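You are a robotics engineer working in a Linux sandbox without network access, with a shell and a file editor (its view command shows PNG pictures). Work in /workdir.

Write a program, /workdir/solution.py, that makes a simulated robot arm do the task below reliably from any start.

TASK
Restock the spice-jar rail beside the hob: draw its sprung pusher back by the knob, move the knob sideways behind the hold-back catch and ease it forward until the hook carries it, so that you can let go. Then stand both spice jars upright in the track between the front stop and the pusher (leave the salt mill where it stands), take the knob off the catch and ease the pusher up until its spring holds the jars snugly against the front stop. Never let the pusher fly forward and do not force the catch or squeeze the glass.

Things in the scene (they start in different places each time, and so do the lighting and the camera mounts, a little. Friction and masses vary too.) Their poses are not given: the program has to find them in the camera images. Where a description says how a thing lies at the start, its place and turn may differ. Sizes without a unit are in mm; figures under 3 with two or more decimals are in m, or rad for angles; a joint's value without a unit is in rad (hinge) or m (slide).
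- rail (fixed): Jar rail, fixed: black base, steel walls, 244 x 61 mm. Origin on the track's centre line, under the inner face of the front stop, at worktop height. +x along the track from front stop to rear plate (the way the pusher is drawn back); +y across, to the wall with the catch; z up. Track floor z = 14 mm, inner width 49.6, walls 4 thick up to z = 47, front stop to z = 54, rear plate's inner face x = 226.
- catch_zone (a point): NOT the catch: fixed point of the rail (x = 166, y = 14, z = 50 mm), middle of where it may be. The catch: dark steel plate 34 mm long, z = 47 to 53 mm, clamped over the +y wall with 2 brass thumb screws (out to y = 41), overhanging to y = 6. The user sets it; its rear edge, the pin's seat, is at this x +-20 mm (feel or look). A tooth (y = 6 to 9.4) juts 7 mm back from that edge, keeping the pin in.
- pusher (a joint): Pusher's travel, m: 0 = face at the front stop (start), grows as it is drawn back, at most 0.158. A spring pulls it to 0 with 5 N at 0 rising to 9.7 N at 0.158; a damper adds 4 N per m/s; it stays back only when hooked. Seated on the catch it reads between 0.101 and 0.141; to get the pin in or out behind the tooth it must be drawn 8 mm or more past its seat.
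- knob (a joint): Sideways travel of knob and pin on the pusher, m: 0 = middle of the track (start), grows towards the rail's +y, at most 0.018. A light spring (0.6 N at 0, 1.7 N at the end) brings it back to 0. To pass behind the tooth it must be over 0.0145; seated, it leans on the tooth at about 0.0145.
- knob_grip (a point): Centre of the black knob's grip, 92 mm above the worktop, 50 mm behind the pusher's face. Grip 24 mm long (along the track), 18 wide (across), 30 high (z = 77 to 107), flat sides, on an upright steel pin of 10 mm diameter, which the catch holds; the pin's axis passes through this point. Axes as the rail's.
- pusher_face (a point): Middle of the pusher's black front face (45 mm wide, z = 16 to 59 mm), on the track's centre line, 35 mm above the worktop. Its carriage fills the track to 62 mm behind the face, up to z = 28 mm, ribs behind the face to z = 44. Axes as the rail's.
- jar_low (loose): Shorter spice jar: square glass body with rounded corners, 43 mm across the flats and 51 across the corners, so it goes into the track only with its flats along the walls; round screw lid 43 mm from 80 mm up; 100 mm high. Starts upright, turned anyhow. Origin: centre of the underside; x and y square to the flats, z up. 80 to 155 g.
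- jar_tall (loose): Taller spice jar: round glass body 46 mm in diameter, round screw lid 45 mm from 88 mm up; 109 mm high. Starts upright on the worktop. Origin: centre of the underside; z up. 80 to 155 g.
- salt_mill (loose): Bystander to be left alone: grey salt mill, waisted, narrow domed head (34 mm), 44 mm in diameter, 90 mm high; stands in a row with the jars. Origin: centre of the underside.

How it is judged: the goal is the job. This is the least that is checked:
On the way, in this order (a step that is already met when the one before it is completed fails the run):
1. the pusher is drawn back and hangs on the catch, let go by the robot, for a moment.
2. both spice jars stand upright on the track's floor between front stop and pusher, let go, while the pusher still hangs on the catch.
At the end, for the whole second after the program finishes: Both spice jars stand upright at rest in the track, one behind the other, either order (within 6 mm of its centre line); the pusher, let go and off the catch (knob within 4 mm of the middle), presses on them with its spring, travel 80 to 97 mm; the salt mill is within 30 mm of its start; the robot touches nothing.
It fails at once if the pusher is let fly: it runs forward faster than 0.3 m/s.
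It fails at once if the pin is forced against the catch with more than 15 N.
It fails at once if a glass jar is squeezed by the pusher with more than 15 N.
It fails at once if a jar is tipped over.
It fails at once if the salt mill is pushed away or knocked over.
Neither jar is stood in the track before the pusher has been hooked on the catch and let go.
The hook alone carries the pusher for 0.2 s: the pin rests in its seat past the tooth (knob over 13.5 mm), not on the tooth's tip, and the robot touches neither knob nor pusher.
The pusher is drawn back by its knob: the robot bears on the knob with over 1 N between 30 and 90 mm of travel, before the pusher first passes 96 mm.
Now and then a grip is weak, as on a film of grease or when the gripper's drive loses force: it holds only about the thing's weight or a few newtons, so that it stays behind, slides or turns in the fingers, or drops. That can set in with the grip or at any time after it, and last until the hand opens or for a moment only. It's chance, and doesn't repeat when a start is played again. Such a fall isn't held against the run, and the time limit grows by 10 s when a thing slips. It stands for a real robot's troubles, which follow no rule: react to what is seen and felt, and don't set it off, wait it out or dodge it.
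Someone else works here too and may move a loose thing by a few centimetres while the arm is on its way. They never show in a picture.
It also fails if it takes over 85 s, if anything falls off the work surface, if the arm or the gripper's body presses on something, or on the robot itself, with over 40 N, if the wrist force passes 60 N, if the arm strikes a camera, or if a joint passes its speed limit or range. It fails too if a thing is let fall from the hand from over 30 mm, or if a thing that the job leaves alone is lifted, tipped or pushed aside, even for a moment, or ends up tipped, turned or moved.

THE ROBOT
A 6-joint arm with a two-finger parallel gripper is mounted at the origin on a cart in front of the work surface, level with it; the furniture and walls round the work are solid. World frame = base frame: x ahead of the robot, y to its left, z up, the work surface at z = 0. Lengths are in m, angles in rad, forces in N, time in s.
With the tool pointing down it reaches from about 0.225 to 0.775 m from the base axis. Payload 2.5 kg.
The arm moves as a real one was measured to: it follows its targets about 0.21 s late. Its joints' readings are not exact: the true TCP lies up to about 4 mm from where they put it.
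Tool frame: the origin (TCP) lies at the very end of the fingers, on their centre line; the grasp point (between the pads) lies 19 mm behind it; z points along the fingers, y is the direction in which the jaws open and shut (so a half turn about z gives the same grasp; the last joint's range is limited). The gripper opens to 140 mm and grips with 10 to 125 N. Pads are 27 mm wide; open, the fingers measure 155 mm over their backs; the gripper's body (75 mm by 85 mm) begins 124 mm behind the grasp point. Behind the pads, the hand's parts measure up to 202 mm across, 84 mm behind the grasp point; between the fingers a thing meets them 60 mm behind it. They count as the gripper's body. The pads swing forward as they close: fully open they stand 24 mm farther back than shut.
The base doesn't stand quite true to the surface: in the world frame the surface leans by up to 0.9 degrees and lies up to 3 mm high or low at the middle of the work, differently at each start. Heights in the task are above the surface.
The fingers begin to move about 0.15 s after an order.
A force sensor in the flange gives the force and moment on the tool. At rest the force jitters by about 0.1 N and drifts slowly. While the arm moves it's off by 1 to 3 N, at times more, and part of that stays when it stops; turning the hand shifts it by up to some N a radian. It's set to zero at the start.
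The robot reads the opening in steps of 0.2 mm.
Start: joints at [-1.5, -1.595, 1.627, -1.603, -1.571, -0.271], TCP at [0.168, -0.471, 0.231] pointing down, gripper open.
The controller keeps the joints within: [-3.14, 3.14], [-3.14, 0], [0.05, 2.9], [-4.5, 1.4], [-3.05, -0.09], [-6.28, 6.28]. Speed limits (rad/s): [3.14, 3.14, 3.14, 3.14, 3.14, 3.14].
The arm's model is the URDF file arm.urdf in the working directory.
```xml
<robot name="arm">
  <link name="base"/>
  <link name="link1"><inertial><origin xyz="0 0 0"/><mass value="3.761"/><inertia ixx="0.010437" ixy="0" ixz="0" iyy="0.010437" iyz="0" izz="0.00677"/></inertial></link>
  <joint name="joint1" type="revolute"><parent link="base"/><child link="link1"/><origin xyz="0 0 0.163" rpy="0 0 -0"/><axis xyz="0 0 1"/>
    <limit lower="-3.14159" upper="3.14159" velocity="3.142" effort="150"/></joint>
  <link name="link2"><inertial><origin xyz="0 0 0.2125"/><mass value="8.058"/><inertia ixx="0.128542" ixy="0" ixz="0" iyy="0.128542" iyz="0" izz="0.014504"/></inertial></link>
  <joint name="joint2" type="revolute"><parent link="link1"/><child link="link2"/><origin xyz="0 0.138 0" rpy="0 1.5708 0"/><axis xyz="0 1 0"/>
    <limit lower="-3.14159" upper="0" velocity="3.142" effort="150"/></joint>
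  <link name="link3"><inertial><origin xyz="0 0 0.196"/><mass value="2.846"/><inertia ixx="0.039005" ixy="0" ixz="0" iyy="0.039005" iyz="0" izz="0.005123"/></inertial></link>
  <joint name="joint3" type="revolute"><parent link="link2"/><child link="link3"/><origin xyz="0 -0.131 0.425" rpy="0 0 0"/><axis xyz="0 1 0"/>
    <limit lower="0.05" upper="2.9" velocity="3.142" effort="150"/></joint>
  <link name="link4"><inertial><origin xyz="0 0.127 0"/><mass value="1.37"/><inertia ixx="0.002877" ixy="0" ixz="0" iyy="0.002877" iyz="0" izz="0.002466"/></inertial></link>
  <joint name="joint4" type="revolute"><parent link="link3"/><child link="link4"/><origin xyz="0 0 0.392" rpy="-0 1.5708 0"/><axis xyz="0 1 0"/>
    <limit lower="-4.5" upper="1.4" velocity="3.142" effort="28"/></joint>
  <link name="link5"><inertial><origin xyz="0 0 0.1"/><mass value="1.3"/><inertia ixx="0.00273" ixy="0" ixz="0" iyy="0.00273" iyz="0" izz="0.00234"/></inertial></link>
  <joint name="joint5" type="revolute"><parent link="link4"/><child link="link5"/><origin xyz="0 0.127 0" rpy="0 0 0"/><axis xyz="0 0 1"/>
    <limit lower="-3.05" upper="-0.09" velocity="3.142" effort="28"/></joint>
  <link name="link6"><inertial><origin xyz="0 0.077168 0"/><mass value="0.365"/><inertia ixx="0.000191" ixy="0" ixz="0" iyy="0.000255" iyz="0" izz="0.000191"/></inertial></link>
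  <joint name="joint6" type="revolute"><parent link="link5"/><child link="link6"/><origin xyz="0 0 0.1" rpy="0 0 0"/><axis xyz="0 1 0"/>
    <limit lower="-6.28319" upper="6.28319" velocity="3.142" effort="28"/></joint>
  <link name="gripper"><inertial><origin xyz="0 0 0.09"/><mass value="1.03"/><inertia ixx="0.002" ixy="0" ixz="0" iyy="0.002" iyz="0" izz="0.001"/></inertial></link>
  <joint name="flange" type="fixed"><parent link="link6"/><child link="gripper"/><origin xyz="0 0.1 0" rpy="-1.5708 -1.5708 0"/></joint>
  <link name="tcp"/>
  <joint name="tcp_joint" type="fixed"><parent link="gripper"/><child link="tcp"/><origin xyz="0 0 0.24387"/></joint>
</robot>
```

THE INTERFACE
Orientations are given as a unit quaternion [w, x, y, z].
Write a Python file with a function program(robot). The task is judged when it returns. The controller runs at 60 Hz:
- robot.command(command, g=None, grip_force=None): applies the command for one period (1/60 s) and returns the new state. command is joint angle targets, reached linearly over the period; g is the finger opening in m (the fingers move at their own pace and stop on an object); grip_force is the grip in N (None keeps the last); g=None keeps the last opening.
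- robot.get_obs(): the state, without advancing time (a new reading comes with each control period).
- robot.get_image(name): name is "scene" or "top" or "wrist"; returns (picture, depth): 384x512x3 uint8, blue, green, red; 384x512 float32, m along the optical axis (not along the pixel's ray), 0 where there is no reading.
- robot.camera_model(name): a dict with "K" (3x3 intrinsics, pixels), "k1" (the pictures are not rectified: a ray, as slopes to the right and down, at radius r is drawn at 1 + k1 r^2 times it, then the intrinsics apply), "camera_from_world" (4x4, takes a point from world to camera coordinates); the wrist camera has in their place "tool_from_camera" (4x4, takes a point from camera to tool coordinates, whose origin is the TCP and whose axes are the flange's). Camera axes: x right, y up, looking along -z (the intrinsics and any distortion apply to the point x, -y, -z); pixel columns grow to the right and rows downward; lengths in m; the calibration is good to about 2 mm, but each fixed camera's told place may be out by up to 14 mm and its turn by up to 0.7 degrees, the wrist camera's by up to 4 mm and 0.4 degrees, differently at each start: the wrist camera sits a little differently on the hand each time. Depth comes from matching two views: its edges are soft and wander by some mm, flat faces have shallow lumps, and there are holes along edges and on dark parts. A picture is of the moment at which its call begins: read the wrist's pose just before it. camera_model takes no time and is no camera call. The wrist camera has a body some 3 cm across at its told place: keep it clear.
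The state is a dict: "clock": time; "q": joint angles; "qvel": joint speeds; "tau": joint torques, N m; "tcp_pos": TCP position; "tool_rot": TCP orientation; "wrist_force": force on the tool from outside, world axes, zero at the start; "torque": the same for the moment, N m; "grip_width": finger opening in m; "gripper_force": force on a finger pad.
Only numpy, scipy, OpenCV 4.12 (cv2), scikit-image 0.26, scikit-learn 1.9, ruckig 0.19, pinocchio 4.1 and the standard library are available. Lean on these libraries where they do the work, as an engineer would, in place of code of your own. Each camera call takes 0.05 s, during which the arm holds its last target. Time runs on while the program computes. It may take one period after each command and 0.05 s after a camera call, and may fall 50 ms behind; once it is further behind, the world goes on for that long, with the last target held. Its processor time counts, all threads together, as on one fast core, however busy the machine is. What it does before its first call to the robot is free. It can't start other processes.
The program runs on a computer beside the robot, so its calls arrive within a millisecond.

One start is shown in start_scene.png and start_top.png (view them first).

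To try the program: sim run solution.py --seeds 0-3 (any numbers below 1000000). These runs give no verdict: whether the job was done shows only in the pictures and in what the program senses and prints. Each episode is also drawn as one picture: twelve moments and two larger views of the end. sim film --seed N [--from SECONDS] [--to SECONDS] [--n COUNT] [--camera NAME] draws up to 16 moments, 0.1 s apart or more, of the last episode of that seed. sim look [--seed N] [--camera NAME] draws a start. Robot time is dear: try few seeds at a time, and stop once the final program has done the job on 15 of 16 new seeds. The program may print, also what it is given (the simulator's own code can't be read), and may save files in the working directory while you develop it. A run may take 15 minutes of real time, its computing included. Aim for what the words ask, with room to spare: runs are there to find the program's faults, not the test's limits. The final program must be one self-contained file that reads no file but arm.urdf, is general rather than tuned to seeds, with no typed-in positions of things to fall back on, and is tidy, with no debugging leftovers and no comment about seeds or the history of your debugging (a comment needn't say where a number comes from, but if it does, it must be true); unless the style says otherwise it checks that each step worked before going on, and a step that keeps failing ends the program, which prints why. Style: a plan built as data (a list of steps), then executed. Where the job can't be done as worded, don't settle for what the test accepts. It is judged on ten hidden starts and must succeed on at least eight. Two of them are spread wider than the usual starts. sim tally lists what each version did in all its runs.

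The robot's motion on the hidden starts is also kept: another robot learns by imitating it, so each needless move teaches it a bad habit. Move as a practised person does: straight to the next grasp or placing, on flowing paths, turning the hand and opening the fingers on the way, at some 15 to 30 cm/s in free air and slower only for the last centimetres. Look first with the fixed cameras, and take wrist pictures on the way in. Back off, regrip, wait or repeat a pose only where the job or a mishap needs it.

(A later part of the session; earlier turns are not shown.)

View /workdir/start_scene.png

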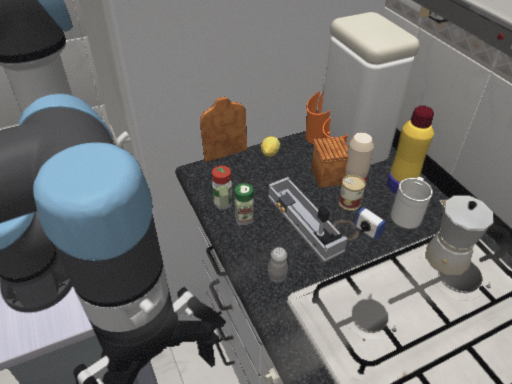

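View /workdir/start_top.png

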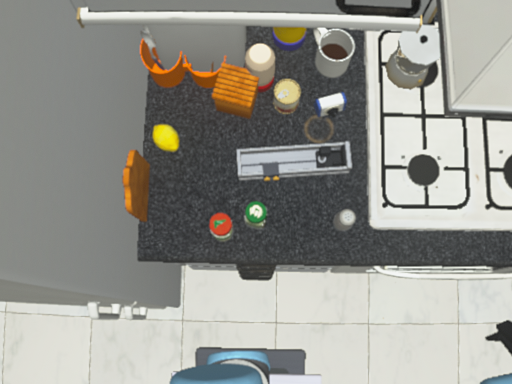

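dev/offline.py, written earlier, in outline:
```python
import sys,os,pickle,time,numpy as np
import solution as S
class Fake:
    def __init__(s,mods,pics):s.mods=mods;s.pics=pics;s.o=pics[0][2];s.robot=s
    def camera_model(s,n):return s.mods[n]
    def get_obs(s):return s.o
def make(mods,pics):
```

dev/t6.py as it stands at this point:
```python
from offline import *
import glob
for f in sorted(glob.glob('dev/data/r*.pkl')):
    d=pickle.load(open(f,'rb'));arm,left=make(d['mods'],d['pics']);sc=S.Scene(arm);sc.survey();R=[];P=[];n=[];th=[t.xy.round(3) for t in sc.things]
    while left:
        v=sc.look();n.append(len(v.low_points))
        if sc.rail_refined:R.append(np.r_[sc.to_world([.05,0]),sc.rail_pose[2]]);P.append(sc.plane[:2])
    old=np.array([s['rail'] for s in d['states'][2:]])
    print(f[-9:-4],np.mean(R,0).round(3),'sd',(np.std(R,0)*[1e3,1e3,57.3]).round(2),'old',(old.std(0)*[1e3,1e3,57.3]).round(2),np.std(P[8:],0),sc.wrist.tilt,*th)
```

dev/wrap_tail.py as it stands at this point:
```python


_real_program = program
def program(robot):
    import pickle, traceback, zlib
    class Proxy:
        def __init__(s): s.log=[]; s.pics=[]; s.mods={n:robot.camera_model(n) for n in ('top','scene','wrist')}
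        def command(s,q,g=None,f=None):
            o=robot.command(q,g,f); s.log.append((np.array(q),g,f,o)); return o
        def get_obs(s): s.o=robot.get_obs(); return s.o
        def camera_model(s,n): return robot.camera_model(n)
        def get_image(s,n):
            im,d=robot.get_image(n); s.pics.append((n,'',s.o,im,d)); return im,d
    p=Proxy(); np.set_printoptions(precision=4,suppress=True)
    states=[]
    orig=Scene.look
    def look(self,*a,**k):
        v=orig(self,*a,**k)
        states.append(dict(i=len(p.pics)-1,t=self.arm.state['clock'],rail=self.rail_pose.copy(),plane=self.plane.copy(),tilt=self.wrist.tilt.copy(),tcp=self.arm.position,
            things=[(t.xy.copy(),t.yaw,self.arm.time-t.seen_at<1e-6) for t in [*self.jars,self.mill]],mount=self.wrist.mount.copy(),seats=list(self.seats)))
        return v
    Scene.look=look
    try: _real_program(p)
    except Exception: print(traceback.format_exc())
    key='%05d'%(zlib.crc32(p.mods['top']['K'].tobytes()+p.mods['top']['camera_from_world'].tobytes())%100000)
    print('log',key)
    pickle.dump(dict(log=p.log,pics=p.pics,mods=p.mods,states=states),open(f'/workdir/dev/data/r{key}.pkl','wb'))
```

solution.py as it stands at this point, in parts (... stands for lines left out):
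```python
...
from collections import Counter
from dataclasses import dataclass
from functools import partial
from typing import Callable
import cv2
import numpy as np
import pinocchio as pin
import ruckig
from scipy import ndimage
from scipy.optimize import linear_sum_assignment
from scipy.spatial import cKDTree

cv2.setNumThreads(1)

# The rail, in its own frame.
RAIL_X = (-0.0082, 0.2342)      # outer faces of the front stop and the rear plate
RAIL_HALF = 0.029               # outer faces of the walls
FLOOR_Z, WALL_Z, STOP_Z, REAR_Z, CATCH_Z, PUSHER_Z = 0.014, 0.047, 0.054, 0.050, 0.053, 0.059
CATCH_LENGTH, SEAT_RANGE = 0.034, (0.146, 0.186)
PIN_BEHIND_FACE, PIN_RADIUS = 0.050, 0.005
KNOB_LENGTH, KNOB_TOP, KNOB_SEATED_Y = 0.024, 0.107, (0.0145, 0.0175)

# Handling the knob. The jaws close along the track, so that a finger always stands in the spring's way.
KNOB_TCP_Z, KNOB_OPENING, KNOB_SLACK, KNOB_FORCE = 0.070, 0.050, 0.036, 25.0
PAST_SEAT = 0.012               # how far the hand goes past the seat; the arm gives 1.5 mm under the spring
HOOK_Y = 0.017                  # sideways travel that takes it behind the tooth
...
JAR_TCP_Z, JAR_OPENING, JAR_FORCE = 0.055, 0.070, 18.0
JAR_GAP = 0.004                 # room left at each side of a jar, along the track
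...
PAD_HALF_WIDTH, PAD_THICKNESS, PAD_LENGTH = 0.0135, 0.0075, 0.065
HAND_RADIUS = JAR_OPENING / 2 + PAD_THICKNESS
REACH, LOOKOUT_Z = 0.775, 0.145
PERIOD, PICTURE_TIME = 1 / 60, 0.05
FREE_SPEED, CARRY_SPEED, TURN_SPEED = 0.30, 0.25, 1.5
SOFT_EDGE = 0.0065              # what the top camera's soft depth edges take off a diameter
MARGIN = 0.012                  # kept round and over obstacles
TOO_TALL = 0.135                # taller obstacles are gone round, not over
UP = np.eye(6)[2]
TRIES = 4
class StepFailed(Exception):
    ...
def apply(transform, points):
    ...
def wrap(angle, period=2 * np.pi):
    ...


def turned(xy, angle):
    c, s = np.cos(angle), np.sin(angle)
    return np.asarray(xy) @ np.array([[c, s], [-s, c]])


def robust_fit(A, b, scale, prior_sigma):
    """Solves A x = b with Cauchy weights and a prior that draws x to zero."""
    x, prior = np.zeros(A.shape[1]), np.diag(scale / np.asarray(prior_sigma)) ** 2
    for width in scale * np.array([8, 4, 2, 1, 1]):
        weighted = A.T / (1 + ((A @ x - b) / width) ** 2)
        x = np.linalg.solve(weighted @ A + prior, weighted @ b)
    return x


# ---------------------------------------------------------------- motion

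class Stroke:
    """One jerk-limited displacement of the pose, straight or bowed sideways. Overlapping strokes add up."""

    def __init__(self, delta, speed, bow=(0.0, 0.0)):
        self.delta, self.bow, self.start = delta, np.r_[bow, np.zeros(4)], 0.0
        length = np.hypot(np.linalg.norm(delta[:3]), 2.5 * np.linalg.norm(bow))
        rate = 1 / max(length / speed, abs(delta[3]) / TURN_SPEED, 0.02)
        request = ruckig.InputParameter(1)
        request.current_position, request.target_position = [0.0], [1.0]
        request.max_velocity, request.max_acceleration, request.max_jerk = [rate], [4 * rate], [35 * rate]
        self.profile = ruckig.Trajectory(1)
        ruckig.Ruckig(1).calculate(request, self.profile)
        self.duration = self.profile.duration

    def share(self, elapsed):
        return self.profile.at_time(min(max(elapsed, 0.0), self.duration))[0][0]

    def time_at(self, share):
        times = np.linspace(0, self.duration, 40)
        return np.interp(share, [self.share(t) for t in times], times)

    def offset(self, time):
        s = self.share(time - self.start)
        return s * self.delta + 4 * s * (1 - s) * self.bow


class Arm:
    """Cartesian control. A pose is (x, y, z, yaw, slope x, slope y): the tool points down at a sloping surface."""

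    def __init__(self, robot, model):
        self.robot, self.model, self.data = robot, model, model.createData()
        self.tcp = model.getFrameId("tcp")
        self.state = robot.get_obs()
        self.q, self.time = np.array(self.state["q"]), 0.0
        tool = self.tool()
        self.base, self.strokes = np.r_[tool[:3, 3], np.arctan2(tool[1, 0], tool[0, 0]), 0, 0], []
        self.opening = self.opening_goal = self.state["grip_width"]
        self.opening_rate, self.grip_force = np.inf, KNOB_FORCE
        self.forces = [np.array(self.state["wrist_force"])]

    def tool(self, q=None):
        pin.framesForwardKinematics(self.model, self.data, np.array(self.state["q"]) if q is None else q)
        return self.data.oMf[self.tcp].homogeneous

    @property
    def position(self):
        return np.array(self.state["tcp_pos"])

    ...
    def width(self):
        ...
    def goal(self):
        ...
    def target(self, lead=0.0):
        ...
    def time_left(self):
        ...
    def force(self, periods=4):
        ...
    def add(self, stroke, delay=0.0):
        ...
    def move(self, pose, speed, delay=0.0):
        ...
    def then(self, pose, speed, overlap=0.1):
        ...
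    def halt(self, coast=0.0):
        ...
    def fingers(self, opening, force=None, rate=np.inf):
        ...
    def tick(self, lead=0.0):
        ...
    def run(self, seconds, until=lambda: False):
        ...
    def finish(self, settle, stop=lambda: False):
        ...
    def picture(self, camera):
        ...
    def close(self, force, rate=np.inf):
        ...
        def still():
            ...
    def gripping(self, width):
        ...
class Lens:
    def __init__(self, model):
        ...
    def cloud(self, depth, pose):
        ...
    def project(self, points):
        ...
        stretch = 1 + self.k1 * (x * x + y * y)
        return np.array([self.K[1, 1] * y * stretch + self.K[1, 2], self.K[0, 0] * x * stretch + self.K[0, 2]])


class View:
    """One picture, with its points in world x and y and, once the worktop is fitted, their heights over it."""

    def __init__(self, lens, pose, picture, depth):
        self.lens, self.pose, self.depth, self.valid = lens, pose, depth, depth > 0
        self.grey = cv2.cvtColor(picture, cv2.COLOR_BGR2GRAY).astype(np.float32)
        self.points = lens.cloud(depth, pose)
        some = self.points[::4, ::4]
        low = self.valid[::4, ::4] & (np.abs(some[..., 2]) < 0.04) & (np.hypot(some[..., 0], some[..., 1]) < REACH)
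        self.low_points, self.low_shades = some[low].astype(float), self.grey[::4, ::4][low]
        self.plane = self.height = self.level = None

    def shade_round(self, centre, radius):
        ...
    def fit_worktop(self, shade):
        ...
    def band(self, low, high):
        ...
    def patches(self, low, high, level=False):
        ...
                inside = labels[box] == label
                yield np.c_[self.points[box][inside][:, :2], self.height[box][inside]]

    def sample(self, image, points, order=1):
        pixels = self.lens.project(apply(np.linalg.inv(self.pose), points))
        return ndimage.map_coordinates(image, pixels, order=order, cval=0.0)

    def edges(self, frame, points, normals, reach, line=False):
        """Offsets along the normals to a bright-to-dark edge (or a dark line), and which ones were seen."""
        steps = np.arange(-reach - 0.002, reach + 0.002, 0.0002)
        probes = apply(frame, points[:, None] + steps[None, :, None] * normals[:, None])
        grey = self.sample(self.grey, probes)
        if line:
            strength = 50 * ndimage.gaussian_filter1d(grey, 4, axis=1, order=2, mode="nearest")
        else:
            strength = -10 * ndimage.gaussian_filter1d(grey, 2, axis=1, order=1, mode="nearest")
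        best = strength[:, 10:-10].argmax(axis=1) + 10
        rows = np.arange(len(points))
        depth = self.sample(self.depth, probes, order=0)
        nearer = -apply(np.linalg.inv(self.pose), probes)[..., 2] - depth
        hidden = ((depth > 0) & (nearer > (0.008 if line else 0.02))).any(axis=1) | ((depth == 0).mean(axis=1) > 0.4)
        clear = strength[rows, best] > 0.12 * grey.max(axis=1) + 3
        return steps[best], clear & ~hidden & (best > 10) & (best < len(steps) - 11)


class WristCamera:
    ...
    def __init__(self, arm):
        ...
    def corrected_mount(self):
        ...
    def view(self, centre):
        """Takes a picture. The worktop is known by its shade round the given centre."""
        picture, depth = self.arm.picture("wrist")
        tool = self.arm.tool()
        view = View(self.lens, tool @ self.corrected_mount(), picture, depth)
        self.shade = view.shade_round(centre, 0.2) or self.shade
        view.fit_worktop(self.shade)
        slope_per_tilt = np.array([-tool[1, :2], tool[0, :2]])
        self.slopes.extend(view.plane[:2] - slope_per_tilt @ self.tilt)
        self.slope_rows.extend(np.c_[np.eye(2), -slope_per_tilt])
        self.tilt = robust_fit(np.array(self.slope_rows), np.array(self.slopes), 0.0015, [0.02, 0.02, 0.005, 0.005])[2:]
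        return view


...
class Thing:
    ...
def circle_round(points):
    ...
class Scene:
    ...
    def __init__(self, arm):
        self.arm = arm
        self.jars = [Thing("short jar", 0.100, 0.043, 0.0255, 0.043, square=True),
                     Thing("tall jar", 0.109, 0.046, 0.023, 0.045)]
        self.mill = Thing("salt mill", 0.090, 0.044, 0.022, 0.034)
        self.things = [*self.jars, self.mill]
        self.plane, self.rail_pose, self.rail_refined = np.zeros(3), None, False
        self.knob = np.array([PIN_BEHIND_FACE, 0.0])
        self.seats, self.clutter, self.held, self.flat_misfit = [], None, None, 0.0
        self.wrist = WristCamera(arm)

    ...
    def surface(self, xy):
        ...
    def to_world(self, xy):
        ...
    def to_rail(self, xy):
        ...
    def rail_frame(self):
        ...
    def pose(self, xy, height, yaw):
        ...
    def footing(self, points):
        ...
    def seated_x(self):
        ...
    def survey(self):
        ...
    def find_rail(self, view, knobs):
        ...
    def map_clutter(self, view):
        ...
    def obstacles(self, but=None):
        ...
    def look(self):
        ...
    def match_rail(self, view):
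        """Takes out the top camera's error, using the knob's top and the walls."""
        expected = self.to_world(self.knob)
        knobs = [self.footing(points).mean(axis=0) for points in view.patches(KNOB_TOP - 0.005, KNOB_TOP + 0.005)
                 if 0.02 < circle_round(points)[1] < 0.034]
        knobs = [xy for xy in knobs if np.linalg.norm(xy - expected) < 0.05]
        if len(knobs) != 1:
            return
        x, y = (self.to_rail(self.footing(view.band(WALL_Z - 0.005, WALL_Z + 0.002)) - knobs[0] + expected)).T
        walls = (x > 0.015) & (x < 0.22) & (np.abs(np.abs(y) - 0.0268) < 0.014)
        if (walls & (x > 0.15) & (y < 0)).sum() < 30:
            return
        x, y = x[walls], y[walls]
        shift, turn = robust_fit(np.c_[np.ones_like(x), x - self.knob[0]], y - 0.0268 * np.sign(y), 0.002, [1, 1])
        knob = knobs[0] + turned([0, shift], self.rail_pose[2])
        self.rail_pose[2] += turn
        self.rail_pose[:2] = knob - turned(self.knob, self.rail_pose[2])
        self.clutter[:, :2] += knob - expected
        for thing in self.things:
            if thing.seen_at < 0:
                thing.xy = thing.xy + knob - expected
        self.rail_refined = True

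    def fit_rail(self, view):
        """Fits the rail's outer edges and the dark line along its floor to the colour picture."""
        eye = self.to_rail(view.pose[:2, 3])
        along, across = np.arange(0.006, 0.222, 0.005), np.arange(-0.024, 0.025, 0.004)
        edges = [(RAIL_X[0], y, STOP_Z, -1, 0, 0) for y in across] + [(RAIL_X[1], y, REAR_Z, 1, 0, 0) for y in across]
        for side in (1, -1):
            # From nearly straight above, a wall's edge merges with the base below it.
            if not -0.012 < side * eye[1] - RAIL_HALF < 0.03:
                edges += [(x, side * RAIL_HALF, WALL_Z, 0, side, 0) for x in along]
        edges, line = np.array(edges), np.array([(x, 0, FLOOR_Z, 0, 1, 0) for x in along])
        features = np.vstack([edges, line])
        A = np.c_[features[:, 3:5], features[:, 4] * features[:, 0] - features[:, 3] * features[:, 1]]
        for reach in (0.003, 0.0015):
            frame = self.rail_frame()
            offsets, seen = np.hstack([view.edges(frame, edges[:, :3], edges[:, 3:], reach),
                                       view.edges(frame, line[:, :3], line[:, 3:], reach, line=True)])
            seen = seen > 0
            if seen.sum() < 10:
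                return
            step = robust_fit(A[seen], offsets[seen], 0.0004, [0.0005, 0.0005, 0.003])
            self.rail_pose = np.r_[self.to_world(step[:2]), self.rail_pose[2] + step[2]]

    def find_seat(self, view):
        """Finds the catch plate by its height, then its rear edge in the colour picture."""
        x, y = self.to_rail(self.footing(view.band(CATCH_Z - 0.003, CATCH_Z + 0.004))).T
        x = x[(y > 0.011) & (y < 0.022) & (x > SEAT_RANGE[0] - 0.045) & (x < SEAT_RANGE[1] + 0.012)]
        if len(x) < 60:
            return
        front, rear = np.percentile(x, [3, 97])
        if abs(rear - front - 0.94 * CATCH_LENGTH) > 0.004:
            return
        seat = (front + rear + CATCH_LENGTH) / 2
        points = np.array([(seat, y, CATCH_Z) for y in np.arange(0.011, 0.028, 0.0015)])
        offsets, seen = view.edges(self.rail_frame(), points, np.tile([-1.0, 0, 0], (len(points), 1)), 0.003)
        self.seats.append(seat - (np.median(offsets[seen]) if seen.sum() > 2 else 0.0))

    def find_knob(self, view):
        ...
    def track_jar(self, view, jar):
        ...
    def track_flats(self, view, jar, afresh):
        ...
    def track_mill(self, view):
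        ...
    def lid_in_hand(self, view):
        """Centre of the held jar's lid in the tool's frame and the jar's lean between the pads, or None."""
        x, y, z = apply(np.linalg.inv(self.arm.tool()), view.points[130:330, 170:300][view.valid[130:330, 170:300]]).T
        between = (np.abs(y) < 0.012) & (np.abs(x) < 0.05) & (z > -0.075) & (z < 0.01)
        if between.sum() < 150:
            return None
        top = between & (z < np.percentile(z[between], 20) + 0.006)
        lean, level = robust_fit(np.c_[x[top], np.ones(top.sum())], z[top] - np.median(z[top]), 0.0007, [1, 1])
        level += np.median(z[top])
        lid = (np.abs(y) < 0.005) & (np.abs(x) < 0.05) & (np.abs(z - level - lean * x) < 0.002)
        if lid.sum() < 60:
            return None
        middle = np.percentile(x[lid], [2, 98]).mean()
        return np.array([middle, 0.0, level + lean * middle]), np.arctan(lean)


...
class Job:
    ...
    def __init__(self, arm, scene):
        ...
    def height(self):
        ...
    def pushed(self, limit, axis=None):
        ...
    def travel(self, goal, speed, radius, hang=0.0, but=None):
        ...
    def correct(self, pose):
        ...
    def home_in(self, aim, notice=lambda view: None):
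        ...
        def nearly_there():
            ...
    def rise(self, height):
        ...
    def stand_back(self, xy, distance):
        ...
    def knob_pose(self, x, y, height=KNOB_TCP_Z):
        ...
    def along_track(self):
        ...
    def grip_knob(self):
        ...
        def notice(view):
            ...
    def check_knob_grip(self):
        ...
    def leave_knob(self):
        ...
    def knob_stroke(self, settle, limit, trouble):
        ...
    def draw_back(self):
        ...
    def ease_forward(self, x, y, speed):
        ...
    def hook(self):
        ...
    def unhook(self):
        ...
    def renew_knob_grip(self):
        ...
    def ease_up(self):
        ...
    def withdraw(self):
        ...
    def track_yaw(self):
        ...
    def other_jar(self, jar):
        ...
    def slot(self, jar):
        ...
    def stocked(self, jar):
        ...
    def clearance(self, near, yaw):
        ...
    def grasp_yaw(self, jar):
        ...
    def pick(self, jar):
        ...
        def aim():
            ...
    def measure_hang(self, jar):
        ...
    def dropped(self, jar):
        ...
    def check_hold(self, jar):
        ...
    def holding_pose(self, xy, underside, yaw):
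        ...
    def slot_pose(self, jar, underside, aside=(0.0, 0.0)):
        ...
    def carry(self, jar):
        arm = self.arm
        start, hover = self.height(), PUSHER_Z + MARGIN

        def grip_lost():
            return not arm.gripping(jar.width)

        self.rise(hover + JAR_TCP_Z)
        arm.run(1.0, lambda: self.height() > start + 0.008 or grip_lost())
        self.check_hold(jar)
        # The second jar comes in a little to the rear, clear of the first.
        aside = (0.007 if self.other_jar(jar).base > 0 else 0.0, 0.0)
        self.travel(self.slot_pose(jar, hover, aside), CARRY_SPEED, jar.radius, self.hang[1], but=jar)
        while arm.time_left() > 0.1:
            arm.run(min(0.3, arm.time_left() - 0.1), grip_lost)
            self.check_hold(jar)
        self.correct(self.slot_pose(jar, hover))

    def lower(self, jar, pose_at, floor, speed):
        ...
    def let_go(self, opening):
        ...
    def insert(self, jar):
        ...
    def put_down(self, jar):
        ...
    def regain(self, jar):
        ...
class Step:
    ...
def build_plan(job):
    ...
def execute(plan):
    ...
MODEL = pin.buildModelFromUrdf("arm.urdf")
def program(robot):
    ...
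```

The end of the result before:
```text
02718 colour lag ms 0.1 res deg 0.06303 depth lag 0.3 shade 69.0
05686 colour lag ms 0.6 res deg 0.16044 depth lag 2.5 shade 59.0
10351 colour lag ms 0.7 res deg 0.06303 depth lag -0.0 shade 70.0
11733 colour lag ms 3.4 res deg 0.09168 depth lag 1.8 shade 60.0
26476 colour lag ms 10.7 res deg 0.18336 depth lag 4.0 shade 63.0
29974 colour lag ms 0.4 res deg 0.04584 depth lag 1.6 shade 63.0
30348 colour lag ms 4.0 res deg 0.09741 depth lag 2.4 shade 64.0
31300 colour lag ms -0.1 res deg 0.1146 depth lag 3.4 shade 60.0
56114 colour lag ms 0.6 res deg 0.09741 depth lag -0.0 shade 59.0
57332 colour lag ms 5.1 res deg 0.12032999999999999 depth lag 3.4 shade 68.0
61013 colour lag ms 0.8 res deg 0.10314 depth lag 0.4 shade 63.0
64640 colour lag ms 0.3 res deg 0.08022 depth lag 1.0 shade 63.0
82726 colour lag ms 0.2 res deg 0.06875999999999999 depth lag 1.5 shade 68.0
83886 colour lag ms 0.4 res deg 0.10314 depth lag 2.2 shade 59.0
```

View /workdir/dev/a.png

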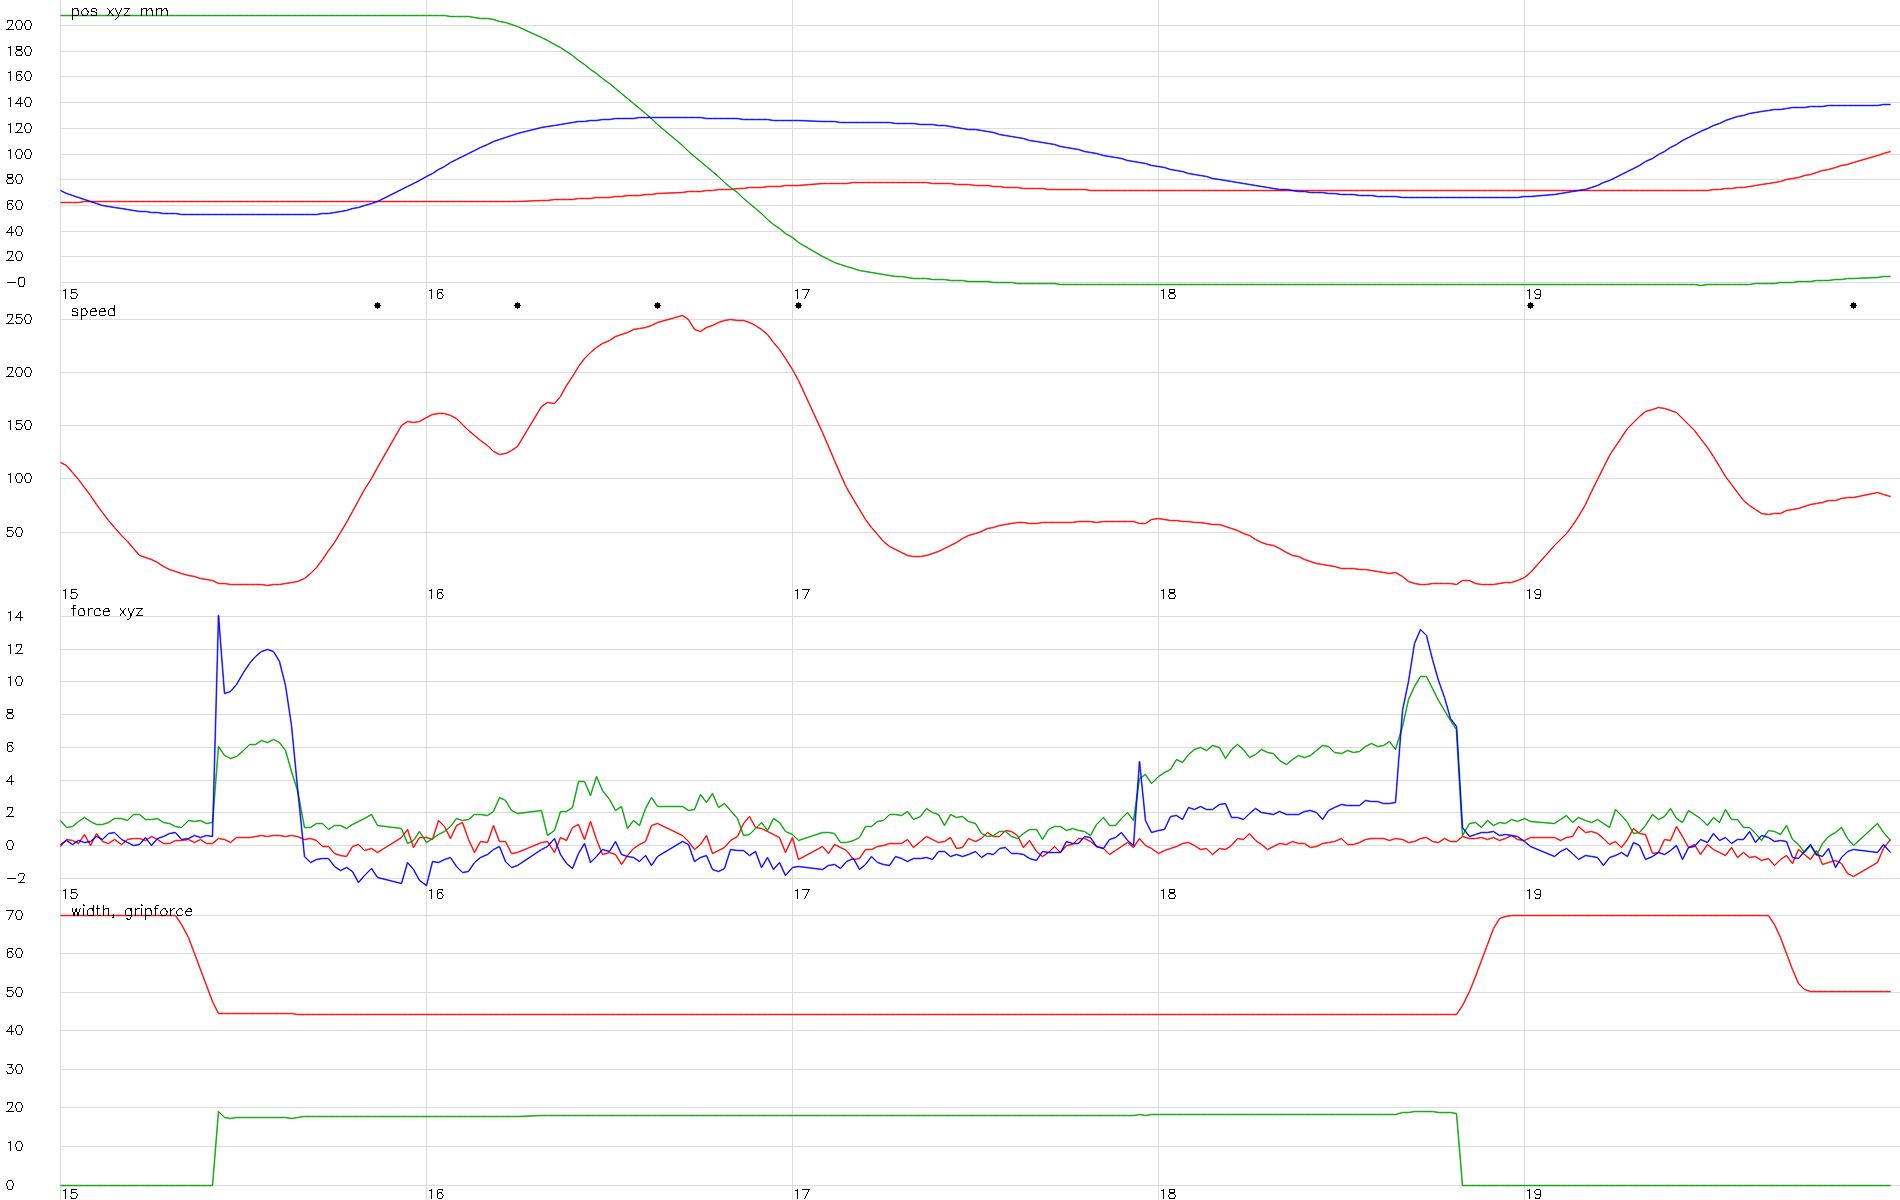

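```bash
cd /workdir; python3 - <<'E'
s=open('solution.py').read()
def rep(a,b):
    global s
    assert s.count(a)==1,(s.count(a),a)
    s=s.replace(a,b)
def cut(a,b,new):
    global s
    assert s.count(a)==1,a
    i=s.index(a);j=s.index(b,i) if b else len(s);s=s[:i]+new+s[j:]
cut("def robust_fit","\n\n# ---------------------------------------------------------------- motion",'''def robust_fit(A, b, noise, prior):
    """Solves A x = b with Cauchy weights, given the covariance of x about zero. Returns x and its covariance."""
    x, information = np.zeros(A.shape[1]), np.linalg.inv(prior)
    for width in noise * np.array([8, 4, 2, 1, 1]):
        weighted = A.T / (1 + ((A @ x - b) / width) ** 2) / noise ** 2
        covariance = np.linalg.inv(weighted @ A + information)
        x = covariance @ weighted @ b
    return x, covariance
''')
rep("        self.tilt = robust_fit(np.array(self.slope_rows), np.array(self.slopes), 0.0015, [0.02, 0.02, 0.005, 0.005])[2:]",
"        prior = np.diag([0.02, 0.02, 0.005, 0.005]) ** 2\n        self.tilt = robust_fit(np.array(self.slope_rows), np.array(self.slopes), 0.0015, prior)[0][2:]")
rep("        shift, turn = robust_fit(np.c_[np.ones_like(x), x - self.knob[0]], y - 0.0268 * np.sign(y), 0.002, [1, 1])",
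"        A = np.c_[np.ones_like(x), x - self.knob[0]]\n        (shift, turn), _ = robust_fit(A, y - WALL_Y * np.sign(y), 0.002, np.eye(2))")
rep("np.abs(np.abs(y) - 0.0268)","np.abs(np.abs(y) - WALL_Y)")
rep("RAIL_HALF = 0.029               # outer faces of the walls","WALL_Y, RAIL_HALF = 0.0268, 0.029   # middles and outer faces of the walls")
rep("        lean, level = robust_fit(np.c_[x[top], np.ones(top.sum())], z[top] - np.median(z[top]), 0.0007, [1, 1])\n        level += np.median(z[top])\n",
"        (lean, level), _ = robust_fit(np.c_[x[top], np.ones(top.sum())], z[top], 0.0007, np.eye(2))\n")
rep('''    def __init__(self, lens, pose, picture, depth):
        self.lens, self.pose, self.depth, self.valid = lens, pose, depth, depth > 0
''','''    def __init__(self, lens, pose, picture, depth, twist=np.zeros(6)):
        self.lens, self.pose, self.twist, self.depth, self.valid = lens, pose, twist, depth, depth > 0
''')
rep('''    def edges(self, frame, points, normals, reach, line=False):''','''    def sweep(self, points):
        """Velocity of the points if they moved with the camera."""
        return self.twist[:3] + np.cross(self.twist[3:], points)

    def edges(self, frame, points, normals, reach, lag, line=False):''')
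rep("        grey = self.sample(self.grey, probes)\n","        grey = self.sample(self.grey, probes + lag * self.sweep(apply(frame, points))[:, None])\n")
rep("picture, depth)\n        self.shade","picture, depth, self.arm.twist())\n        self.shade")
rep('''    @property
    def position(self):''','''    def twist(self):
        """The hand's velocity at the world's origin, and its rate of turn."""
        jacobian = pin.computeFrameJacobian(self.model, self.data, np.array(self.state["q"]), self.tcp, pin.WORLD)
        return jacobian @ self.state["qvel"]

    @property
    def position(self):''')
rep("        self.knob = np.array([PIN_BEHIND_FACE, 0.0])\n","""        # The wrist's colour picture is blurred and trails its depth; that lag is estimated with the rail's pose.
        self.lag, self.rail_covariance = 0.003, np.diag([0.001, 0.001, 0.005, 0.005]) ** 2
        self.knob = np.array([PIN_BEHIND_FACE, 0.0])
""")
cut('''        A = np.c_[features[:, 3:5]''',"    def find_seat",'''        points, normals = features[:, :3], features[:, 3:]
        frame = self.rail_frame()
        sweep = view.sweep(apply(frame, points)) @ frame[:3, :3]
        rays = points - apply(np.linalg.inv(frame), view.pose[:3, 3])
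        sweep -= rays * sweep[:, 2:] / rays[:, 2:]
        A = np.c_[normals[:, :2], np.cross(points, normals)[:, 2], (sweep * normals).sum(axis=1)]
        # The joints' errors change as the arm moves, so the rail may seem to drift from picture to picture.
        self.rail_covariance += np.diag([0.0004, 0.0004, 0.001, 0.3 * self.lag]) ** 2
        total = np.zeros(4)
        for reach in (0.004, 0.002):
            frame = self.rail_frame()
            offsets, seen = np.hstack([view.edges(frame, edges[:, :3], edges[:, 3:], reach, self.lag),
                                       view.edges(frame, line[:, :3], line[:, 3:], reach, self.lag, line=True)])
            seen = seen > 0
            if seen.sum() < 8:
                return
            estimate, covariance = robust_fit(A[seen], offsets[seen] + A[seen] @ total, 0.0006, self.rail_covariance)
            step, total = estimate - total, estimate
            self.rail_pose = np.r_[self.to_world(step[:2]), self.rail_pose[2] + step[2]]
            self.lag = np.clip(self.lag + step[3], 0.0, 0.02)
        self.rail_covariance = covariance
        self.nseen = (seen & (normals[:, 1] != 0)).sum(), (seen & (normals[:, 0] != 0)).sum()

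''')
rep("        offsets, seen = view.edges(self.rail_frame(), points, np.tile([-1.0, 0, 0], (len(points), 1)), 0.003)","        forwards = np.tile([-1.0, 0, 0], (len(points), 1))\n        offsets, seen = view.edges(self.rail_frame(), points, forwards, 0.003, self.lag)")
cut("        while arm.time_left() > 0.1:","    def lower",'''        while arm.time_left() > 0.3:
            arm.run(0.3, grip_lost)
            self.check_hold(jar)
        arm.then(self.slot_pose(jar, PUSHER_Z + 0.004), 0.04)
        arm.run(arm.time_left() - 0.25, grip_lost)
        self.check_hold(jar)
        self.correct(self.slot_pose(jar, PUSHER_Z + 0.004))

''')
open('solution.py','w').write(s)
E
cat > dev/t6.py <<'E'
from offline import *
import glob
for f in sorted(glob.glob('dev/data/r*.pkl')):
    d=pickle.load(open(f,'rb'));arm,left=make(d['mods'],d['pics']);sc=S.Scene(arm);sc.survey();R=[];L=[]
    while left:
        sc.nseen=None;v=sc.look()
        if sc.rail_refined and len(R)<3:sc.find_seat(v)
        if sc.rail_refined:R.append(np.r_[sc.to_world([.05,0]),sc.rail_pose[2]]);L.append(sc.lag)
        if f[-9:-4] in sys.argv and R:print('    ',round(arm.state['clock'],1),(R[-1]*[1e3,1e3,57.3]).round(2),round(sc.lag*1e3,1),sc.nseen and np.array(sc.nseen))
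    print(f[-9:-4],'sd',(np.std(R,0)*[1e3,1e3,57.3]).round(2),'lag',np.percentile(L,[10,50,90])*1e3,np.array(sc.seats))
E
python3 dev/t6.py 26476 10351
```

```text
02718 sd [0.57 0.55 0.05] lag [0.0898 0.3086 0.9522] [0.1594 0.1596 0.1595]
05686 sd [0.76 0.65 0.1 ] lag [0.0383 0.8556 1.2702] [0.1591 0.1588 0.159 ]
     2.0 [ 622.81 -126.01   78.75] 1.2 [100  26]
     2.3 [ 623.26 -125.6    78.76] 0.0 [66 26]
     2.7 [ 623.47 -125.52   78.75] 0.0 [99 26]
     4.1 [ 623.51 -125.52   78.79] 0.1 [87 26]
     4.6 [ 623.72 -124.98   78.82] 0.2 [94 26]
     7.8 [ 624.04 -124.77   78.86] 0.0 [100  26]
     8.8 [ 623.66 -124.77   78.84] 0.9 [103  26]
     9.0 [ 623.02 -125.32   78.83] 0.9 [68 22]
     9.1 [ 622.92 -125.47   78.83] 0.9 [69 21]
     9.3 [ 622.61 -125.68   78.87] 0.7 [69 20]
     10.9 [ 622.4  -125.72   78.86] 0.5 [63 13]
     11.3 [ 622.57 -125.59   78.87] 0.4 [69 19]
     11.7 [ 623.17 -125.54   78.86] 0.7 [70 20]
     12.0 [ 623.8  -126.06   78.85] 0.6 [31 14]
     12.8 [ 623.55 -126.75   78.76] 0.3 [33 13]
     15.7 [ 623.58 -126.81   78.8 ] 0.4 [40 21]
     16.1 [ 623.61 -125.87   78.82] 0.4 [98  6]
     16.4 [ 623.87 -124.99   78.8 ] 0.1 [92 13]
     17.9 [ 623.4  -124.85   78.82] 0.1 [78 13]
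     18.3 [ 623.72 -125.24   78.83] 0.2 [90 13]
     18.7 [ 623.57 -125.6    78.8 ] 0.4 [86  4]
     19.6 [ 623.34 -127.07   78.76] 0.0 [37 21]
     22.6 [ 623.81 -126.87   78.81] 0.4 [45 20]
     23.0 [ 624.28 -126.14   78.8 ] 0.5 [22 11]
     23.1 [ 624.39 -125.85   78.8 ] 0.5 [24 15]
     23.5 [ 624.64 -125.61   78.87] 0.3 [74 15]
     28.4 [ 624.33 -125.9    78.89] 0.4 [66 16]
10351 sd [0.55 0.61 0.04] lag [0.0069 0.3627 0.8794] [0.1793 0.1794 0.1793]
11733 sd [0.49 0.73 0.07] lag [0.6434 5.0382 7.1932] [0.1816 0.1816 0.1813]
     2.1 [633.75 -58.43  79.16] 6.4 [63 14]
     2.5 [634.19 -56.73  79.02] 4.2 [68 18]
     2.9 [634.6  -55.94  78.97] 2.0 [98 26]
     4.3 [634.65 -54.94  79.  ] 4.3 [85 26]
     7.0 [634.44 -54.79  78.99] 4.2 [98 26]
     7.8 [633.82 -54.67  78.95] 11.8 [56 26]
     8.2 [633.97 -55.56  79.04] 17.6 [87 13]
     8.3 [633.9  -55.56  79.04] 18.1 [69 13]
     8.6 [633.81 -55.61  79.03] 18.1 [24 14]
     10.1 [633.6  -56.29  78.98] 9.0 [20 12]
     10.4 [633.64 -56.55  78.96] 12.6 [22 13]
     10.8 [633.88 -56.73  78.97] 14.6 [4 6]
     11.0 [634.18 -56.25  78.94] 15.0 [30 13]
     12.9 [633.87 -55.88  78.88] 15.0 [38 13]
     13.6 [634.09 -55.81  78.84] 3.1 [32 13]
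     14.1 [634.08 -55.75  78.83] 3.3 [11 16]
     14.2 [632.98 -55.7   78.76] 4.1 [36 17]
     14.4 [632.99 -55.98  78.86] 4.2 [57 13]
     15.9 [633.42 -55.9   78.84] 5.7 [54  8]
     16.2 [633.56 -56.08  78.75] 8.3 [55 13]
     16.6 [633.4  -56.06  78.79] 5.8 [25 14]
     17.0 [635.17 -56.07  78.71] 8.8 [15 26]
     19.0 [633.87 -55.82  78.76] 12.9 [49 13]
     19.9 [634.37 -56.02  78.75] 13.7 [44 23]
     20.3 [634.32 -55.73  78.76] 12.7 [13 10]
     20.5 [634.41 -55.31  78.75] 13.3 [18 15]
     20.8 [634.52 -55.01  78.81] 13.5 [28 15]
     24.4 [635.   -55.15  78.92] 11.7 [66 16]
     25.4 [635.07 -55.1   78.96] 14.5 [74 16]
26476 sd [0.54 0.72 0.11] lag [ 3.9354 11.7144 15.492 ] [0.1529 0.1529 0.1523]
29974 sd [0.68 0.77 0.04] lag [0.     0.2347 2.9519] [0.167  0.1674 0.1673]
30348 sd [0.45 0.57 0.08] lag [0.9896 4.9958 5.9156] [0.1704 0.1705 0.1708]
31300 sd [0.64 0.89 0.09] lag [0.0091 0.7373 1.0812] [0.1498 0.1498 0.1503]
56114 sd [0.57 0.75 0.07] lag [0.0933 0.6861 1.2644] [0.1489 0.1489 0.1492]
57332 sd [0.64 0.54 0.09] lag [1.1332 5.0725 6.7393] [0.1754 0.1754 0.1754]
61013 sd [0.58 0.61 0.08] lag [0.0851 0.8072 1.1875] [0.1712 0.1709 0.1711]
64640 sd [0.53 0.92 0.06] lag [0.1361 0.7484 1.013 ] [0.1862 0.1862 0.1858]
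82726 sd [0.5  0.63 0.04] lag [0.0425 0.2078 0.3704] [0.1508 0.1508 0.1506]
83886 sd [0.55 0.97 0.08] lag [0.     0.4197 1.0902] [0.1609 0.1608 0.1605]
```

```bash
cd /workdir; sed -i '/self.nseen = /d' solution.py
python3 - <<'E'
s=open('/workdir/dev/wrap_tail.py').read()
s=s.replace("            o=robot.command(q,g,f);","            g=INJECT(g,s.log[-1][3] if s.log else None)\n            o=robot.command(q,g,f);")
s=s.replace("_real_program = program","""_real_program = program
FAULTS=[]
_pending=[]; _count=Counter()
def INJECT(g,o):
    for p in _pending:
        if o and p['t0']<=o['clock']<p['t1']:
            return p.setdefault('g',o['grip_width']+p['by'])
    return g
def _hook(name):
    orig=getattr(Job,name)
    def f(self,*a,**k):
        global HOOK_Y
        _count[name]+=1; t=self.arm.state['clock']; print(round(t,2),name,*[x.name for x in a if isinstance(x,Thing)])
        keep=HOOK_Y; slot=Job.slot_pose
        for n,c,kind,*arg in FAULTS:
            if n==name and c==_count[name]:
                print('  INJECT',kind,arg)
                if kind=='open': _pending.append(dict(t0=t+arg[0],t1=t+arg[0]+arg[1],by=arg[2]))
                if kind=='hook': HOOK_Y=arg[0]
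                if kind=='offset': Job.slot_pose=lambda s,j,u,aside=(0,0),d=arg[0]: slot(s,j,u,np.add(aside,(0,d)))
        try: return orig(self,*a,**k)
        finally: HOOK_Y=keep; Job.slot_pose=slot
    setattr(Job,name,f)
for _n in 'grip_knob draw_back hook unhook ease_up pick carry insert put_down regain stand_back renew_knob_grip leave_knob withdraw'.split(): _hook(_n)
""")
open('/workdir/dev/wrap_tail.py','w').write(s)
E
cat > dev/run.sh <<'E'
cd /workdir; cat solution.py dev/wrap_tail.py > dev/wrapped.py; [ -n "$2" ] && echo "FAULTS+=$2" >> dev/wrapped.py; sim run dev/wrapped.py --seeds $1
E
bash dev/run.sh 14-15 "[('hook',1,'hook',.010),('carry',1,'open',.8,.05,.003),('insert',2,'open',0.0,.4,.003),('unhook',1,'open',.6,.3,.01)]"
```

```text
seed 14: stopped at 29.14 s: the arm or the gripper's body pressed on something with over 40 N (arm wrist2 on wall_cab_left_c11) (29.14 s)
  peaks (forces smoothed over 0.04 s; joint_speed as a share of its limit): {'wrist_N': 24.37, 'joint_speed': 0.44}
  printed:
    0.08 grip_knob
    3.78 draw_back
    5.42 hook
      INJECT hook [0.01]
    hook 9.87933268667666 [0.1832 0.0084] 0.17774847057510906 [0.1725 0.1727 0.1729]
    hook it on the catch: the hook does not carry the pusher; trying again
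    7.03 renew_knob_grip
    9.9 draw_back
    10.3 hook
    hook 9.337973530266805 [0.1764 0.0153] 0.17774847057510906 [0.1725 0.1727 0.1729]
    12.05 pick tall jar
    pick tall jar 0.044376 [ 0.5195 -0.1075] None -1.5229878166298878
    14.93 carry tall jar
      INJECT open [0.8, 0.05, 0.003]
    hold 15.32 [-0.      0.     -0.0535  0.0042] 0.044376 17.9
    hold 15.68 [-0.      0.     -0.0535  0.0028] 0.044376 17.9
    hold 15.93 [-0.      0.     -0.0511 -0.0008] 0.046956000000000005 0.0
    carry the tall jar: the tall jar slips; trying again
    15.93 regain tall jar
    hold 16.17 [ 0.      0.     -0.0459  0.0018] 0.044032 19.2
    16.17 put_down tall jar
    lower -0.0012527551896306874
    18.65 pick tall jar
    pick tall jar 0.044204 [ 0.5192 -0.1078] None -1.5237016051800736
    19.6 carry tall jar
    hold 19.98 [-0.0002  0.     -0.0539  0.0019] 0.044204 18.8
    hold 20.37 [-0.0001  0.     -0.0539  0.0031] 0.044204 18.8
    hold 20.75 [-0.0003  0.     -0.0539  0.0035] 0.044204 18.8
    hold 21.32 [-0.0002  0.     -0.0539  0.0042] 0.044204 18.8
    21.32 insert tall jar
    lower -0.00022644780549629408
    stands [ 0.0264 -0.    ] 0.014 True
    23.22 pick short jar
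    pick short jar 0.042312 [0.5584 0.0289] 1.0471975511965976 -0.5235987755982991
    25.7 carry short jar
    hold 26.08 [-0.0006  0.     -0.045   0.0059] 0.042312 19.2
    hold 26.47 [-0.0006  0.     -0.0451  0.0067] 0.042312 19.2
    hold 26.85 [-0.0006  0.     -0.0451  0.0089] 0.042312 19.2
    hold 27.5 [-0.0006  0.     -0.0451  0.0056] 0.042312 19.2
    27.5 insert short jar
      INJECT open [0.0, 0.4, 0.003]
    lower 0.03925476478984282
    hold 28.1 [ 0.0377  0.     -0.0148 -0.0246] 0.041280000000000004 16.6
    hold 28.17 [ 0.0377  0.     -0.0162 -0.0257] 0.041280000000000004 18.4
    stand the short jar in the track: the short jar slips; trying again
    28.17 regain short jar
    hold 28.4 [ 0.0378  0.     -0.016  -0.0266] 0.041280000000000004 17.8
    28.4 put_down short jar
seed 15: stopped at 25.74 s: the force at the wrist passed 60 N (25.74 s)
  peaks (forces smoothed over 0.04 s; joint_speed as a share of its limit): {'wrist_N': 60.37, 'joint_speed': 0.42}
  printed:
    0.08 grip_knob
    3.55 draw_back
    5.17 hook
      INJECT hook [0.01]
    hook 9.736084314510654 [0.1798 0.0095] 0.1751288934170023 [0.1701 0.1705 0.1699]
    hook it on the catch: the hook does not carry the pusher; trying again
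    6.78 renew_knob_grip
    9.63 draw_back
    10.03 hook
    hook 9.089526990910661 [0.1734 0.0159] 0.1751288934170023 [0.1701 0.1705 0.1699]
    11.78 pick tall jar
    pick tall jar 0.044548000000000004 [ 0.4679 -0.0791] None -1.7589432981370372
    14.67 carry tall jar
      INJECT open [0.8, 0.05, 0.003]
    hold 14.92 [-0.0006  0.     -0.0523  0.0075] 0.044548000000000004 5.4
    carry the tall jar: the tall jar slips; trying again
    14.92 regain tall jar
    hold 15.13 [-0.0009  0.     -0.0516  0.0082] 0.044032 22.6
    15.13 put_down tall jar
    lower 0.0012032087870483335
    16.03 pick tall jar
    pick tall jar 0.044204 [ 0.4676 -0.0802] None -1.7589076425954184
    16.98 carry tall jar
    hold 17.37 [-0.0002  0.     -0.054   0.0071] 0.044204 18.6
    hold 17.75 [-0.0002  0.     -0.054   0.0076] 0.044204 18.6
    hold 18.13 [-0.0001  0.     -0.054   0.0084] 0.044204 18.6
    hold 18.52 [-0.0003  0.     -0.0539  0.0051] 0.044204 18.6
    hold 18.93 [-0.0002  0.     -0.0539  0.0106] 0.044204 18.6
    18.93 insert tall jar
    lower -0.00023116666366116735
    stands [ 0.0255 -0.0002] 0.014 True
    20.83 pick short jar
    pick short jar 0.042312 [0.5621 0.0314] 0.06981317007977318 -1.5009831567151233
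    23.37 carry short jar
    hold 23.75 [-0.0006  0.     -0.045   0.0029] 0.042312 17.9
    hold 24.13 [-0.0003  0.     -0.045   0.0015] 0.042312 17.9
    hold 24.52 [-0.0004  0.     -0.0449  0.0018] 0.042312 17.9
    hold 25.1 [-0.0006  0.     -0.045  -0.0003] 0.042312 17.9
    25.1 insert short jar
      INJECT open [0.0, 0.4, 0.003]
    lower 0.04101063823326287
    hold 25.67 [ 0.0383  0.     -0.0127 -0.0633] 0.043172 23.7
seed 14 drawn, picture: /workdir/pics/film_24_14.png
seed 15 drawn, picture: /workdir/pics/film_24_15.png
2 run
```

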